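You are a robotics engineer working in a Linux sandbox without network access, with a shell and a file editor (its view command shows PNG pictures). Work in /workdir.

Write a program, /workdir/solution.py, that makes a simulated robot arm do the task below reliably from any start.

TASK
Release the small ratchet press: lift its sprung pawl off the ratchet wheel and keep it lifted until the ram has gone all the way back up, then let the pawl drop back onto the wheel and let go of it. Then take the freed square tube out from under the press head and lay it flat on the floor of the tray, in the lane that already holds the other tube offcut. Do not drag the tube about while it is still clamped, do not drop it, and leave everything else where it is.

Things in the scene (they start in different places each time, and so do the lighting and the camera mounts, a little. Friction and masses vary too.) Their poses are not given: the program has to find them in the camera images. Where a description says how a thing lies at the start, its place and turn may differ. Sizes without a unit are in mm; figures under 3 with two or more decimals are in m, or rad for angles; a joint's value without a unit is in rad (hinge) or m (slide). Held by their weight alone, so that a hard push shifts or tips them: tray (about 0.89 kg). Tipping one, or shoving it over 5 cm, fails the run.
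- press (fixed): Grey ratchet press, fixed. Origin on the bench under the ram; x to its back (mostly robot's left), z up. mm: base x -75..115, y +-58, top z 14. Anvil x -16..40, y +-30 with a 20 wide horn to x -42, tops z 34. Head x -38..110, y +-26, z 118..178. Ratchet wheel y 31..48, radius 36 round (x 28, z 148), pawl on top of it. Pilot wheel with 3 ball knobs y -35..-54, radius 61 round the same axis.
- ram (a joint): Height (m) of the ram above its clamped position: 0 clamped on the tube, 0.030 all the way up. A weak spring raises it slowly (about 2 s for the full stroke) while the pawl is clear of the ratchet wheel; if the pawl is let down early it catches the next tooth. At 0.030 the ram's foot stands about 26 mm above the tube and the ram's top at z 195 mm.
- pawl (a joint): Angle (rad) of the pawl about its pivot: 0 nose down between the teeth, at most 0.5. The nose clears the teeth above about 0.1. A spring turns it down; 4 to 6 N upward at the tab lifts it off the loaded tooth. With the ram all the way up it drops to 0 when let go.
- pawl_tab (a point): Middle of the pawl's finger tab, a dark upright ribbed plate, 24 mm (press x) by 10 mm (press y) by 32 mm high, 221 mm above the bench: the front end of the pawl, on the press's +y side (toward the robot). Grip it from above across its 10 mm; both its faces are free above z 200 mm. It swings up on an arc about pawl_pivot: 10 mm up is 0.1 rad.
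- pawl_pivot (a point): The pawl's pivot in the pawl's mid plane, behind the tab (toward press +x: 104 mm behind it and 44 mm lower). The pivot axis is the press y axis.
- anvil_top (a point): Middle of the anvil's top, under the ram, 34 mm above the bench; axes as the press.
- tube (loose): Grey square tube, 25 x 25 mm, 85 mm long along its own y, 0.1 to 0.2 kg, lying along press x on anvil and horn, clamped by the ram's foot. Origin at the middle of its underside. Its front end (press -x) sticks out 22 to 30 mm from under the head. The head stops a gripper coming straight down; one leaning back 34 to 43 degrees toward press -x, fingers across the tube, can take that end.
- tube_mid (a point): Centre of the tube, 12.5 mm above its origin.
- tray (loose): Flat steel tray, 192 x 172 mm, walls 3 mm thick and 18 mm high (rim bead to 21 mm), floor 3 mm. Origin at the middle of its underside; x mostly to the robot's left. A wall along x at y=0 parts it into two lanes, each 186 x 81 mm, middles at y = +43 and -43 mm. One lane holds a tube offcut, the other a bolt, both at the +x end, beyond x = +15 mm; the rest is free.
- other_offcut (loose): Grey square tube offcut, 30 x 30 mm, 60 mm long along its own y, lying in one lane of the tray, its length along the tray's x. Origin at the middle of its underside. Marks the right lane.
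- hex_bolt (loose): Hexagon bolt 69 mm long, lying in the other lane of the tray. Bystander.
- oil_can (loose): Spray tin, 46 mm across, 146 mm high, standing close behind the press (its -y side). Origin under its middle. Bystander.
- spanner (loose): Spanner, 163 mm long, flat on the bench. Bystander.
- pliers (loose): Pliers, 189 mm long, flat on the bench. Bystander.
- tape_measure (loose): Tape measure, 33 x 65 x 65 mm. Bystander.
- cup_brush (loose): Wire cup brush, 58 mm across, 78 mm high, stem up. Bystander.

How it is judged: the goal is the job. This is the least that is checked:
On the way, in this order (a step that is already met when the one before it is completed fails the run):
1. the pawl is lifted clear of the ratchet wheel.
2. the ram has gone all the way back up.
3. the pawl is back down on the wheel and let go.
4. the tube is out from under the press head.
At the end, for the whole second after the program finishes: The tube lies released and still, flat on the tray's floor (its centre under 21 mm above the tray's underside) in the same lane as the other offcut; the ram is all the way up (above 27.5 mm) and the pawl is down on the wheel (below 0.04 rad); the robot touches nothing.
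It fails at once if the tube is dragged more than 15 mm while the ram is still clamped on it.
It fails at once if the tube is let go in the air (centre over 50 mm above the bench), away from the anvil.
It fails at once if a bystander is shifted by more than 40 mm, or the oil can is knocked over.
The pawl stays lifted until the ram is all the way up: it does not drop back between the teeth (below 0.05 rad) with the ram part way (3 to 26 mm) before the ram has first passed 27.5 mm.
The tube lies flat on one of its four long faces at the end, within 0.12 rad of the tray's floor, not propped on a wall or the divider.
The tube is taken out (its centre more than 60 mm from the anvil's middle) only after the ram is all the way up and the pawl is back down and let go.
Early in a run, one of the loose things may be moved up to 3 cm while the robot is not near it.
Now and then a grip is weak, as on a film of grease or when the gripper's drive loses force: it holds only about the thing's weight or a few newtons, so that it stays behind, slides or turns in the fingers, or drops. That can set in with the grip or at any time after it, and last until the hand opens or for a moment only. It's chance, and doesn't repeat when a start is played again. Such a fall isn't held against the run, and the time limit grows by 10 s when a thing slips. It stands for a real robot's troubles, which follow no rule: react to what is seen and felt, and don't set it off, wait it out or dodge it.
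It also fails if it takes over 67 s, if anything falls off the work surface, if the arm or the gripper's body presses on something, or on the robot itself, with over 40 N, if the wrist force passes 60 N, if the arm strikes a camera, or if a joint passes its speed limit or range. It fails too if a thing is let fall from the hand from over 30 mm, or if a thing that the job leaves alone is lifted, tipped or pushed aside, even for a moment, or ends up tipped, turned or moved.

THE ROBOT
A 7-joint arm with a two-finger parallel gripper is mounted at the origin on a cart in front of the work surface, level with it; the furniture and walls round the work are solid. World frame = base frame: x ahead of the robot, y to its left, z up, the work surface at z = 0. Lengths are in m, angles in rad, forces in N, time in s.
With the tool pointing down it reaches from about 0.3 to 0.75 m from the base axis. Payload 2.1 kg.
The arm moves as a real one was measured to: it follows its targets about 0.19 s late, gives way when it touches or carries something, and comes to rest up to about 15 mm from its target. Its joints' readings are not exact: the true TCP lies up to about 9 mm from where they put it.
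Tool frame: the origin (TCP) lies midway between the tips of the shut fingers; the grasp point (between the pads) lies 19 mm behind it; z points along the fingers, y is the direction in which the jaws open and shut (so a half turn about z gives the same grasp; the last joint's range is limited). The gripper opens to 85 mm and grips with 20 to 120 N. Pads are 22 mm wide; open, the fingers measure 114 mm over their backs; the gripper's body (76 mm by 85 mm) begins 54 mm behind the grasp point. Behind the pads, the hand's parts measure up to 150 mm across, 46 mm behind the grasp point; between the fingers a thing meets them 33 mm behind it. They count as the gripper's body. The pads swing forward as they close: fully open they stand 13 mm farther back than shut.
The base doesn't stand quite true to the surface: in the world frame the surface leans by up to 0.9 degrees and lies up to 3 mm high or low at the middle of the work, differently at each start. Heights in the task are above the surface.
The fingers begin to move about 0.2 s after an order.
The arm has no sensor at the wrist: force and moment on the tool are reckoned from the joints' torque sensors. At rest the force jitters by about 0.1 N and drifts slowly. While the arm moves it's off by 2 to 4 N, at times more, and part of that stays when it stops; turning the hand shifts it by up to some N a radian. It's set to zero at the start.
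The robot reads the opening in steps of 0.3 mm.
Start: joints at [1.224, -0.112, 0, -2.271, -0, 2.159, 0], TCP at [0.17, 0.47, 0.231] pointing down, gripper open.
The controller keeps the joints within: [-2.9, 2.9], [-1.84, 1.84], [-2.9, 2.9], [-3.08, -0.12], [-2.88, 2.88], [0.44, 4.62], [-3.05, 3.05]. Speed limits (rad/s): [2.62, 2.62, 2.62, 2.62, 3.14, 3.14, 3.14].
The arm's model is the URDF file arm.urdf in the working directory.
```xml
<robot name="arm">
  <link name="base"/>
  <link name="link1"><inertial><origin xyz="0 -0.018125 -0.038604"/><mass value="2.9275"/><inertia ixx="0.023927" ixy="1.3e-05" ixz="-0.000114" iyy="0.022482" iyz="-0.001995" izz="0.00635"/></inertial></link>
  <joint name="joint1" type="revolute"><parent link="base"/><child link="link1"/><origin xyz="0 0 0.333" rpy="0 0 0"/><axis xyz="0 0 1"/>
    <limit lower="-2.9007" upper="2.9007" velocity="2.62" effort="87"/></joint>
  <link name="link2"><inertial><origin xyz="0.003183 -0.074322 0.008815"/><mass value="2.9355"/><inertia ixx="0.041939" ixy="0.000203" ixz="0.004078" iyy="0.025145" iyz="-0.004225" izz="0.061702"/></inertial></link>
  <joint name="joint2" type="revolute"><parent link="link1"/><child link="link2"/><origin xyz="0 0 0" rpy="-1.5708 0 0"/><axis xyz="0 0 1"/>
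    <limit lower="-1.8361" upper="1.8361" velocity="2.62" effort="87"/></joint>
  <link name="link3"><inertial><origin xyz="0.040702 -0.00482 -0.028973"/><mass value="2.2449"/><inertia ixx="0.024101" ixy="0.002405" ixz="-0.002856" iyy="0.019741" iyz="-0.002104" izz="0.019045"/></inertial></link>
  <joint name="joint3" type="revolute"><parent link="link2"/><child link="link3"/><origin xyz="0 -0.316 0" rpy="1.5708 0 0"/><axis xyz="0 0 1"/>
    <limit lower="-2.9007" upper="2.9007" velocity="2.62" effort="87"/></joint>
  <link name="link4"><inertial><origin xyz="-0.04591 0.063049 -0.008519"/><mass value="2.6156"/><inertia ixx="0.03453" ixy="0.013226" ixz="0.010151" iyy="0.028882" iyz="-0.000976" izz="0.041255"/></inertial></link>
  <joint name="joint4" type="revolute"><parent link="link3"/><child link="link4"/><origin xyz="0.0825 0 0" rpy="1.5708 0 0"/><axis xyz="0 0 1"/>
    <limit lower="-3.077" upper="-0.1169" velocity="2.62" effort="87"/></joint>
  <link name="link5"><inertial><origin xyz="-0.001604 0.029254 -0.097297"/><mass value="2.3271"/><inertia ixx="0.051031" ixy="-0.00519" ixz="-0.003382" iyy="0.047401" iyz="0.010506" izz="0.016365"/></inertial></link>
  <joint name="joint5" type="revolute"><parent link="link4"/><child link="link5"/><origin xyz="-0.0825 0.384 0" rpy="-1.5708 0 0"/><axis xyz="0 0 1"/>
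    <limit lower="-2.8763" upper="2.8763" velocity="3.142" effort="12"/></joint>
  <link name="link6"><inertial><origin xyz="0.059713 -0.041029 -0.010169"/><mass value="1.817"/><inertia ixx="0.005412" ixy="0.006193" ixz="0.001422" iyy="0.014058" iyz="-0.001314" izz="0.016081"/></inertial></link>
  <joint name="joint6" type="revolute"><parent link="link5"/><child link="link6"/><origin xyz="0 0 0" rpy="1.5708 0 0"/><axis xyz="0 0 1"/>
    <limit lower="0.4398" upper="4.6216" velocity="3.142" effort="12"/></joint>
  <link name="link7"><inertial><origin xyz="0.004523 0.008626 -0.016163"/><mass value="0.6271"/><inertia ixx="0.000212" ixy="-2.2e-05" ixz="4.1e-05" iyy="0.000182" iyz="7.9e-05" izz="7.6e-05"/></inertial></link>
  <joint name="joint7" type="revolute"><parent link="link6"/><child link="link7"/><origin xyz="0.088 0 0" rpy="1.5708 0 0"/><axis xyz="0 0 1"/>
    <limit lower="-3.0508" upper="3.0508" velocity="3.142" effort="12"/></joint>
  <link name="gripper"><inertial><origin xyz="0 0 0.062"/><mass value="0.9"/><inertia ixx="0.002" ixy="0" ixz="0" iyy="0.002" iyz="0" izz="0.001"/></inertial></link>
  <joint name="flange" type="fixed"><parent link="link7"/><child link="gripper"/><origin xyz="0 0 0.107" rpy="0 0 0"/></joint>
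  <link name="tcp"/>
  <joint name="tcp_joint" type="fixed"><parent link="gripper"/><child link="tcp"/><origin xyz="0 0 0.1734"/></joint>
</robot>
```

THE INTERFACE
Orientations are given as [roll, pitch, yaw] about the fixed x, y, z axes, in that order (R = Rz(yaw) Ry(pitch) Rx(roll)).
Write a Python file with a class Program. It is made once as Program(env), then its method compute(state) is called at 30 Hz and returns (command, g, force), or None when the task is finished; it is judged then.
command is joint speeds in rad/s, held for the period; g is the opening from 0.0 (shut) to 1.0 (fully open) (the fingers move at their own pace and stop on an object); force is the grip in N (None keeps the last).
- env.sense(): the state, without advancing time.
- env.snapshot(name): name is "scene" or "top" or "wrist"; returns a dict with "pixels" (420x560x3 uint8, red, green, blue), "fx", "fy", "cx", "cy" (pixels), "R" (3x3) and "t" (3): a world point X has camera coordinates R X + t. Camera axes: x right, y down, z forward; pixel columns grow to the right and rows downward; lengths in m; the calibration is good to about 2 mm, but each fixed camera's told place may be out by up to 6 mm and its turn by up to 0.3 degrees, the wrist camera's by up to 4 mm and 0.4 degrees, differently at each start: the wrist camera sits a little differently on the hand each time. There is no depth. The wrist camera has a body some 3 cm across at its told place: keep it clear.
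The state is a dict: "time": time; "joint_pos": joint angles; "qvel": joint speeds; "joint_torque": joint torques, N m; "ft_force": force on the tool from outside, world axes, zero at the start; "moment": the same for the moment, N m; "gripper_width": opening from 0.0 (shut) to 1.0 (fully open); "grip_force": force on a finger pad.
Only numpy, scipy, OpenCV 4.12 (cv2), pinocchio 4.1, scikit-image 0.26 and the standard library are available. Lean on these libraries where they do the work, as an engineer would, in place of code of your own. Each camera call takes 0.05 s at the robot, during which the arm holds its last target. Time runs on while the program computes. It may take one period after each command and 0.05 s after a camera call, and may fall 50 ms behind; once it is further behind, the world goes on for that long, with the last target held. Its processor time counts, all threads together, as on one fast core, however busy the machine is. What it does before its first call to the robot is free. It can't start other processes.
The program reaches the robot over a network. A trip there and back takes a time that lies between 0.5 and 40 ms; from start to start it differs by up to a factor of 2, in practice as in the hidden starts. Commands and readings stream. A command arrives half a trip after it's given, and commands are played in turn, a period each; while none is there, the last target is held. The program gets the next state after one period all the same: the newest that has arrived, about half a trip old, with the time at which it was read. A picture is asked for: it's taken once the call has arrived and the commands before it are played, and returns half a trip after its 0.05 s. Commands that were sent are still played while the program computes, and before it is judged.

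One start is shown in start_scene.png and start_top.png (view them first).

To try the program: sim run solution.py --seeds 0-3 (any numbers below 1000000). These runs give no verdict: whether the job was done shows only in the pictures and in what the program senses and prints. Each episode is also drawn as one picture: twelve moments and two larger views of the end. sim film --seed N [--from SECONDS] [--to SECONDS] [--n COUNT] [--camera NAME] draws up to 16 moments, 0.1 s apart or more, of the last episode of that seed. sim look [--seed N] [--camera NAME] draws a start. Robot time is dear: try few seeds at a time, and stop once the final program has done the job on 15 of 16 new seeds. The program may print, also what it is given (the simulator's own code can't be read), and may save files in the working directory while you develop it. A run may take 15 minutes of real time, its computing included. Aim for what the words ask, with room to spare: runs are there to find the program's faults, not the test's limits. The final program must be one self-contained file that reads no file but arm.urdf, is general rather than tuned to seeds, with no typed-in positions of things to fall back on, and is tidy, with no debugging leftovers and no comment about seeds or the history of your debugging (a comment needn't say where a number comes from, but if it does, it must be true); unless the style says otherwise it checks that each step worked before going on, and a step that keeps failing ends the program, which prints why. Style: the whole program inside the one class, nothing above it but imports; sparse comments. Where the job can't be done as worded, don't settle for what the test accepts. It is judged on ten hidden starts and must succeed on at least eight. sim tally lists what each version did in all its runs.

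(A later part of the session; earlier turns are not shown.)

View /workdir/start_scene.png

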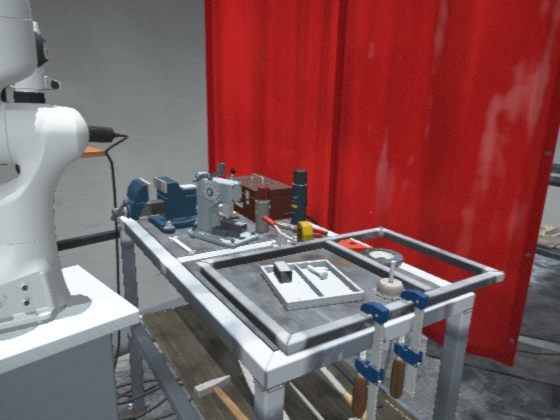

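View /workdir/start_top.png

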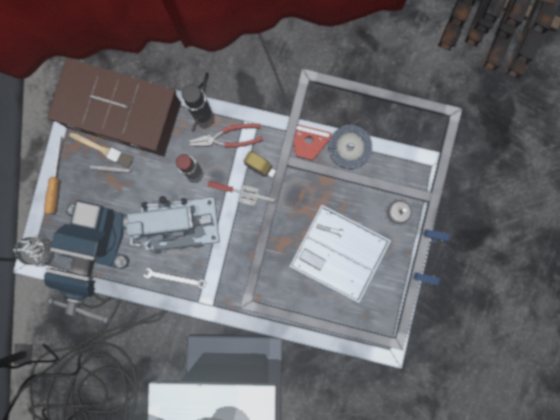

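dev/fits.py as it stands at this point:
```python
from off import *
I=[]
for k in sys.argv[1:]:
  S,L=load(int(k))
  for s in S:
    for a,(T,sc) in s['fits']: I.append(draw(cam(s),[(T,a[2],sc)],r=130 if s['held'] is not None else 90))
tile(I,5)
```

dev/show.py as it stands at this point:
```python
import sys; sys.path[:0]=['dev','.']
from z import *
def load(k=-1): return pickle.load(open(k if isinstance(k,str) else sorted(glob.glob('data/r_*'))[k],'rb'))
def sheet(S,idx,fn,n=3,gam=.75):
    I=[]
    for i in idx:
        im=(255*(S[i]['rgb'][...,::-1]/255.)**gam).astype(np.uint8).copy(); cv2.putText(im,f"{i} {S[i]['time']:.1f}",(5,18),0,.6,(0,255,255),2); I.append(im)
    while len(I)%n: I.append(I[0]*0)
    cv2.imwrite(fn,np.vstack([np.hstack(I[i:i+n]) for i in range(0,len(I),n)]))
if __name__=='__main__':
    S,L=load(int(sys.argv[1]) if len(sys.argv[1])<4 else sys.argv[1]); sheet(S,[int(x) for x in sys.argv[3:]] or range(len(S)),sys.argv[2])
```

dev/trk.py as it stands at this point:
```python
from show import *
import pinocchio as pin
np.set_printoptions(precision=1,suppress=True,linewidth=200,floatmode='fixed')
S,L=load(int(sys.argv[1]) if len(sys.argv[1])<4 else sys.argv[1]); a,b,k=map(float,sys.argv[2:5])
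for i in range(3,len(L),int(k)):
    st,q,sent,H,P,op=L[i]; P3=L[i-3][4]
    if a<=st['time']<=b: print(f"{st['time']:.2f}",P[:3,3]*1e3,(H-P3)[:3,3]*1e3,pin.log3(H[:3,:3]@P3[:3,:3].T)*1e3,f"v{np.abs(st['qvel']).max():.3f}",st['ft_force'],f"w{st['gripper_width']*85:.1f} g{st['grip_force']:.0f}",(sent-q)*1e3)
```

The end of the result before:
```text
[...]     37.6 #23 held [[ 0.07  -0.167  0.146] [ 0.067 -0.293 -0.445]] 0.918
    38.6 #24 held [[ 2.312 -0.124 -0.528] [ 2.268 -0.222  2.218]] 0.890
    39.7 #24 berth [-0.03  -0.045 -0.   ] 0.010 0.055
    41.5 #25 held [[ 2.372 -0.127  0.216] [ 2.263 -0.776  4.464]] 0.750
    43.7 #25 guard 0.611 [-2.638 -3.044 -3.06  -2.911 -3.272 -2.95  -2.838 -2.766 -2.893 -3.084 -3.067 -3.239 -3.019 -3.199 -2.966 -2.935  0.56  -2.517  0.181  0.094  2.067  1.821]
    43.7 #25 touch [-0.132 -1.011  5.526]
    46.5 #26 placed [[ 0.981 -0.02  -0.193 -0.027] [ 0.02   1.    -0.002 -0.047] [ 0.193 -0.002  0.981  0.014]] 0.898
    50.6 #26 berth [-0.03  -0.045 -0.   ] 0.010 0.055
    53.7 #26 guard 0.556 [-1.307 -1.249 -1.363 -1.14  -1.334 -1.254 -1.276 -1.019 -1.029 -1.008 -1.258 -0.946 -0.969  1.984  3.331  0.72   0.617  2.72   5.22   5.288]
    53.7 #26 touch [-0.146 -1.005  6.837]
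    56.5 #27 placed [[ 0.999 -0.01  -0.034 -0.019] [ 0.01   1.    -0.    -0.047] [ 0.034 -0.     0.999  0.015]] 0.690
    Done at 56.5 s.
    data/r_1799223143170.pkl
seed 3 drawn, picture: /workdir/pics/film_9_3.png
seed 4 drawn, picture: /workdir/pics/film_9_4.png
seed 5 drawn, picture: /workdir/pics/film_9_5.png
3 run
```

```bash
cd /workdir; python3 dev/fits.py -2 -1;  python3 -c "
import sys; sys.path.insert(0,'dev')
from show import *
I=[]
for k in (-3,-2):
  S,L=load(k); I+=[zoom(S[i]['rgb'],260,150,370,310,4,.7) for i in (3,12)]
cv2.imwrite('m2.png',np.hstack(I))"; python3 dev/trk.py -1 19.7 22.5 3 | cut -c1-100;echo; python3 dev/trk.py -1 28.2 30 3 | cut -c1-100; echo; python3 dev/trk.py -2 26.4 28.5 2 | cut -c1-100
```

View /workdir/m.png

View /workdir/m2.png

View /workdir/pics/film_9_4.png

```text
19.75 [460.3  29.3  51.6] [-0.0 -0.2  0.2] [-0.0  0.3  0.1] v0.001 [ 2.0 -6.0 -0.2] w46.1 g0 [  6.3 
19.85 [460.3  29.3  51.6] [-0.0 -0.2  0.2] [-0.0  0.3  0.0] v0.002 [ 1.9 -6.1 -0.3] w46.1 g0 [  6.3 
19.95 [460.3  29.3  51.6] [-0.0 -0.2  0.2] [ 0.0  0.3 -0.1] v0.001 [ 1.9 -6.2 -0.3] w46.1 g0 [  6.1 
20.05 [460.3  29.3  51.6] [-0.0 -0.2  0.2] [ 0.0  0.3 -0.1] v0.001 [ 1.8 -6.0 -0.2] w34.1 g0 [  6.3 
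20.15 [460.3  29.3  51.6] [ 0.4 -0.3  0.5] [ 0.1 -0.7 -0.9] v0.014 [ 2.2 -6.5 -0.4] w22.7 g81 [  4.6
20.25 [460.3  29.3  51.6] [ 0.5 -0.3  0.5] [ 0.0 -0.7 -1.0] v0.004 [ 1.6 -5.5  0.1] w22.7 g81 [  3.9
20.35 [460.3  29.3  51.7] [ 0.5 -0.3  0.5] [ 0.0 -0.7 -0.9] v0.004 [ 1.7 -5.5  0.5] w22.7 g81 [ -4.8
20.45 [460.1  28.7  52.6] [ 0.4 -0.2  0.2] [ 0.1 -0.3 -0.9] v0.003 [ 1.7 -5.4 -0.1] w24.8 g6 [-14.8 
20.55 [459.5  27.5  54.7] [ 0.7  0.3 -0.6] [ 0.1 -0.4 -0.9] v0.005 [ 1.6 -5.6 -0.8] w24.8 g5 [-18.6 
20.65 [458.7  25.7  57.6] [ 1.3  1.4 -2.1] [-0.3 -1.5 -0.8] v0.041 [ 1.9 -5.4 -1.1] w24.8 g5 [-22.7 
20.75 [457.9  23.9  60.6] [ 1.6  1.6 -3.2] [-2.8 -3.1  0.9] v0.141 [ 1.7 -5.4 -0.8] w24.8 g5 [-22.2 
20.85 [457.3  22.6  62.7] [ 1.4  0.9 -2.8] [-3.0 -2.1  1.4] v0.170 [ 1.2 -5.6 -0.6] w24.8 g4 [-18.5 
20.95 [457.0  22.1  63.6] [ 0.9  0.2 -1.8] [-1.5 -1.1  0.9] v0.098 [ 1.2 -5.8 -1.1] w24.5 g5 [-15.8 
21.05 [457.0  22.0  63.6] [ 0.5 -0.0 -1.1] [-0.8 -0.8  0.3] v0.031 [ 1.1 -5.8 -1.0] w24.5 g5 [-13.5 
21.15 [457.0  22.0  63.6] [ 0.3 -0.0 -0.9] [-0.8 -0.5 -0.1] v0.004 [ 1.5 -5.9 -1.2] w24.5 g5 [-16.0 
21.25 [457.0  22.0  63.6] [ 0.3 -0.0 -0.8] [-0.9 -0.4 -0.1] v0.014 [ 1.5 -6.0 -1.2] w24.5 g5 [-16.4 
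21.42 [457.1  22.2  63.4] [ 0.3  0.0 -0.2] [-1.0 -0.2  0.2] v0.010 [ 1.4 -5.7 -1.3] w24.5 g5 [  0.5 
21.52 [457.4  22.9  62.4] [ 0.2 -0.1  0.2] [-0.9 -0.3  0.2] v0.001 [ 1.8 -5.9 -0.8] w24.5 g5 [  5.9 
21.62 [457.9  24.0  60.7] [-0.1 -0.8  1.1] [-0.9 -0.1  0.2] v0.003 [ 1.9 -6.0 -0.1] w24.5 g5 [  9.1 
21.72 [458.6  25.4  58.5] [-0.9 -1.6  2.2] [-0.4  1.2 -0.1] v0.036 [ 1.8 -6.2  0.2] w24.5 g6 [ 12.9 
21.82 [459.2  26.9  56.3] [-1.6 -1.5  2.9] [ 2.6  2.3 -1.5] v0.121 [ 1.2 -6.3 -0.0] w24.5 g8 [ 13.4 
21.92 [459.8  28.2  54.4] [-1.7 -0.5  2.8] [ 4.4  1.2 -0.7] v0.132 [ 1.1 -5.6 -0.8] w24.5 g6 [ 11.5 
22.02 [460.2  29.0  53.2] [-1.4 -0.2  2.0] [2.5 0.5 0.1] v0.086 [ 1.2 -5.8 -0.7] w24.8 g5 [  9.4  16
22.12 [460.3  29.3  52.7] [-1.2  0.0  1.2] [1.2 0.8 0.8] v0.051 [ 0.7 -5.6 -0.5] w24.8 g5 [  8.3  15
22.22 [460.3  29.3  52.6] [-1.0  0.2  0.7] [1.1 1.0 1.1] v0.022 [ 0.8 -5.4 -0.9] w24.8 g5 [  7.0  17
22.32 [460.3  29.3  52.6] [-0.8  0.2  0.5] [1.2 0.8 1.0] v0.008 [ 0.6 -5.0 -0.5] w24.8 g5 [  8.1  18
22.42 [460.3  29.3  52.6] [-0.5  0.1  0.4] [1.2 0.5 0.5] v0.008 [ 0.9 -5.2 -0.4] w24.8 g5 [  8.6  17

28.23 [461.2  30.5  51.5] [-0.0 -0.2  0.1] [ 0.1  0.4 -0.1] v0.002 [ 0.6 -5.9 -1.4] w34.1 g0 [  3.2 
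28.33 [461.2  30.5  51.5] [ 0.4 -0.3  0.4] [ 0.1 -0.6 -0.9] v0.007 [ 1.3 -6.7 -2.1] w22.7 g81 [  1.4
28.43 [461.2  30.5  51.5] [ 0.4 -0.3  0.4] [-0.0 -0.6 -0.9] v0.003 [ 0.7 -5.5 -1.5] w22.7 g81 [  0.8
28.53 [461.1  30.4  51.6] [ 0.4 -0.3  0.4] [-0.0 -0.6 -0.9] v0.002 [ 0.7 -5.7 -1.0] w22.7 g81 [ -8.2
28.63 [460.9  29.9  52.5] [ 0.3 -0.2  0.2] [ 0.0 -0.2 -0.9] v0.006 [ 0.4 -5.2 -1.5] w24.8 g7 [-17.3 
28.73 [460.3  28.6  54.6] [ 0.6  0.3 -0.7] [ 0.0 -0.3 -0.9] v0.005 [ 0.2 -5.5 -1.7] w24.8 g6 [-21.1 
28.83 [459.5  26.9  57.5] [ 1.3  1.4 -2.1] [-0.4 -1.5 -0.8] v0.043 [ 0.4 -5.3 -2.4] w24.8 g6 [-25.1 
28.93 [458.7  25.1  60.5] [ 1.7  1.5 -3.0] [-2.9 -3.2  0.9] v0.143 [ 0.1 -4.6 -2.1] w24.8 g5 [-24.7 
29.03 [458.1  23.8  62.6] [ 1.5  0.9 -2.7] [-3.0 -2.3  1.4] v0.170 [ 0.4 -4.9 -2.1] w24.8 g4 [-20.8 
29.13 [457.9  23.3  63.5] [ 1.0  0.2 -1.7] [-1.4 -1.3  0.9] v0.098 [ 0.7 -5.0 -2.4] w24.5 g5 [-18.2 
29.23 [457.9  23.2  63.5] [ 0.6 -0.0 -1.0] [-0.8 -0.9  0.3] v0.030 [ 0.9 -5.1 -2.0] w24.5 g6 [-16.1 
29.33 [457.9  23.2  63.5] [ 0.3  0.0 -0.9] [-0.8 -0.5 -0.1] v0.005 [ 1.0 -5.0 -2.0] w24.5 g6 [-18.5 
29.43 [457.9  23.2  63.5] [ 0.3 -0.0 -0.7] [-0.9 -0.4 -0.1] v0.013 [ 0.9 -5.1 -2.1] w24.5 g6 [-18.9 
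29.59 [457.9  23.4  63.3] [ 0.3  0.0 -0.2] [-0.9 -0.2  0.2] v0.009 [ 0.7 -5.3 -1.9] w24.5 g6 [ -1.9 
29.69 [458.2  24.1  62.3] [ 0.2 -0.1  0.2] [-0.9 -0.3  0.2] v0.001 [ 0.4 -5.3 -1.9] w24.5 g6 [  3.5 
29.79 [458.7  25.2  60.6] [-0.1 -0.8  1.1] [-0.9 -0.2  0.2] v0.002 [ 0.7 -5.4 -0.9] w24.5 g6 [  6.7 
29.89 [459.4  26.6  58.4] [-0.9 -1.7  2.3] [-0.4  1.0 -0.1] v0.034 [ 0.8 -6.1 -0.6] w24.5 g7 [ 10.5 
29.99 [460.1  28.1  56.2] [-1.6 -1.5  2.9] [ 2.6  2.2 -1.5] v0.121 [ 0.8 -6.6  0.4] w24.5 g9 [ 11.1 

26.43 [ 396.6 -379.5   27.2] [ 0.2 -0.1  0.9] [-0.3  0.4  0.4] v0.046 [ 3.8  2.3 -1.8] w22.7 g80 [-1
26.50 [ 396.6 -379.5   27.2] [ 0.2 -0.1  0.5] [-0.4  0.4  0.3] v0.015 [ 3.4  2.3 -1.9] w22.7 g80 [-1
26.57 [ 396.6 -379.5   27.2] [ 0.1 -0.1  0.4] [-0.4  0.5  0.3] v0.002 [ 3.3  2.2 -1.4] w22.7 g80 [-1
26.63 [ 396.6 -379.5   27.2] [ 0.1 -0.1  0.4] [-0.4  0.5  0.3] v0.001 [ 3.3  2.2 -1.5] w22.7 g80 [-1
26.70 [ 396.6 -379.5   27.2] [ 0.1 -0.1  0.4] [-0.4  0.5  0.3] v0.002 [ 3.4  2.2 -1.6] w22.7 g80 [-1
26.77 [ 396.6 -379.5   27.1] [ 0.1 -0.1  0.4] [-0.4  0.6  0.3] v0.002 [ 3.5  2.2 -1.3] w22.7 g80 [-1
26.83 [ 396.6 -379.5   26.9] [ 0.1 -0.1  0.4] [-0.4  0.5  0.3] v0.002 [ 3.3  2.3 -1.5] w22.7 g80 [-1
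26.90 [ 396.6 -379.5   26.4] [ 0.1 -0.0  0.5] [-0.3  0.6  0.3] v0.003 [ 3.3  2.3 -1.2] w22.7 g80 [-1
26.97 [ 396.6 -379.5   25.7] [0.0 0.1 0.5] [-0.1  0.8  0.4] v0.013 [ 3.3  2.2 -1.4] w22.7 g80 [-13.2
27.03 [ 396.6 -379.5   24.8] [-0.1  0.1  0.4] [-0.2  0.8  0.4] v0.022 [ 3.2  2.4 -1.0] w22.7 g80 [-1
27.10 [ 396.6 -379.6   23.6] [-0.1  0.1  0.3] [-0.2  0.4  0.2] v0.028 [ 3.5  2.5 -0.6] w22.7 g80 [-1
27.17 [ 396.6 -379.6   22.3] [-0.1  0.2  0.4] [ 0.1 -0.0 -0.1] v0.030 [3.6 2.3 0.7] w22.7 g80 [-10.7
27.23 [ 396.6 -379.7   20.9] [0.5 0.1 1.5] [ 0.4 -1.9 -0.5] v0.016 [3.8 2.9 1.1] w22.7 g80 [-11.0  2
27.30 [ 396.6 -379.6   22.3] [ 0.8 -0.1  2.8] [ 0.3 -2.3 -0.5] v0.013 [3.6 2.9 3.6] w22.7 g81 [-13.5
27.37 [ 396.6 -379.6   22.3] [ 0.9 -0.2  4.2] [ 0.1 -2.4 -0.4] v0.005 [3.3 3.3 5.7] w22.7 g81 [-13.2
27.43 [ 396.6 -379.6   22.3] [ 0.9 -0.3  2.1] [ 0.1 -2.5 -0.4] v0.001 [3.5 3.2 5.5] w22.7 g81 [-12.7
27.50 [ 396.6 -379.6   22.3] [ 0.9 -0.2  2.0] [ 0.1 -2.5 -0.4] v0.001 [3.2 3.1 5.9] w22.7 g81 [-12.7
27.57 [ 396.6 -379.6   22.3] [ 0.9 -0.2  2.1] [ 0.1 -2.5 -0.4] v0.000 [3.2 3.0 5.6] w22.7 g81 [-12.8
27.63 [ 396.6 -379.6   22.3] [ 0.9 -0.3  2.0] [ 0.0 -2.4 -0.4] v0.008 [4.0 2.6 1.7] w25.1 g1 [-12.6 
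27.70 [ 396.6 -379.6   22.3] [ 0.8 -0.1  1.7] [ 0.5 -2.1 -0.4] v0.007 [4.1 2.6 2.1] w34.7 g0 [-12.8 
27.77 [ 396.6 -379.6   22.3] [ 0.8 -0.1  1.6] [ 0.6 -2.0 -0.4] v0.002 [3.9 2.3 1.7] w41.7 g0 [-12.8 
27.83 [ 396.6 -379.6   22.3] [ 0.8 -0.1  1.6] [ 0.7 -2.0 -0.4] v0.002 [4.1 2.3 1.9] w42.0 g0 [-12.6 
27.90 [ 396.6 -379.6   22.3] [ 0.8 -0.1  1.6] [ 0.7 -2.0 -0.4] v0.001 [4.1 2.5 1.9] w42.0 g0 [-12.7 
27.97 [ 396.6 -379.6   22.5] [ 0.8 -0.1  1.6] [ 0.7 -2.0 -0.4] v0.001 [4.0 2.5 2.1] w42.0 g0 [-13.1 
28.03 [ 396.6 -379.6   23.9] [ 0.8 -0.1  1.5] [ 0.7 -2.0 -0.4] v0.001 [3.9 2.2 1.8] w42.0 g0 [-16.1 
28.10 [ 396.6 -379.5   27.1] [ 0.8 -0.1  0.8] [ 0.6 -2.0 -0.4] v0.001 [4.0 2.2 1.8] w42.0 g0 [-18.3 
28.17 [ 396.6 -379.3   31.9] [ 1.0 -0.4 -0.8] [-0.2 -2.6 -0.4] v0.032 [3.9 2.4 0.8] w42.0 g0 [-20.1 
28.23 [ 396.7 -379.1   38.2] [ 1.5 -1.0 -2.7] [-1.6 -4.5  0.1] v0.085 [ 4.4  1.7 -0.0] w42.0 g0 [-21
28.30 [ 396.7 -378.9   45.2] [ 2.4 -1.4 -3.8] [-1.7 -6.8  0.2] v0.148 [ 3.9  1.5 -0.5] w42.0 g0 [-22
28.37 [ 396.7 -378.6   52.3] [ 3.1 -1.4 -4.2] [-0.9 -7.7 -0.1] v0.202 [4.3 1.0 0.9] w42.0 g0 [-22.9 
28.43 [ 396.8 -378.4   58.5] [ 3.0 -1.2 -4.0] [-0.1 -6.2  0.2] v0.226 [4.3 0.7 1.4] w42.0 g0 [-23.0 
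28.50 [ 396.8 -378.3   63.4] [ 2.2 -0.9 -3.7] [ 0.3 -3.9  0.6] v0.216 [4.6 0.6 0.5] w42.0 g0 [-22.3
```

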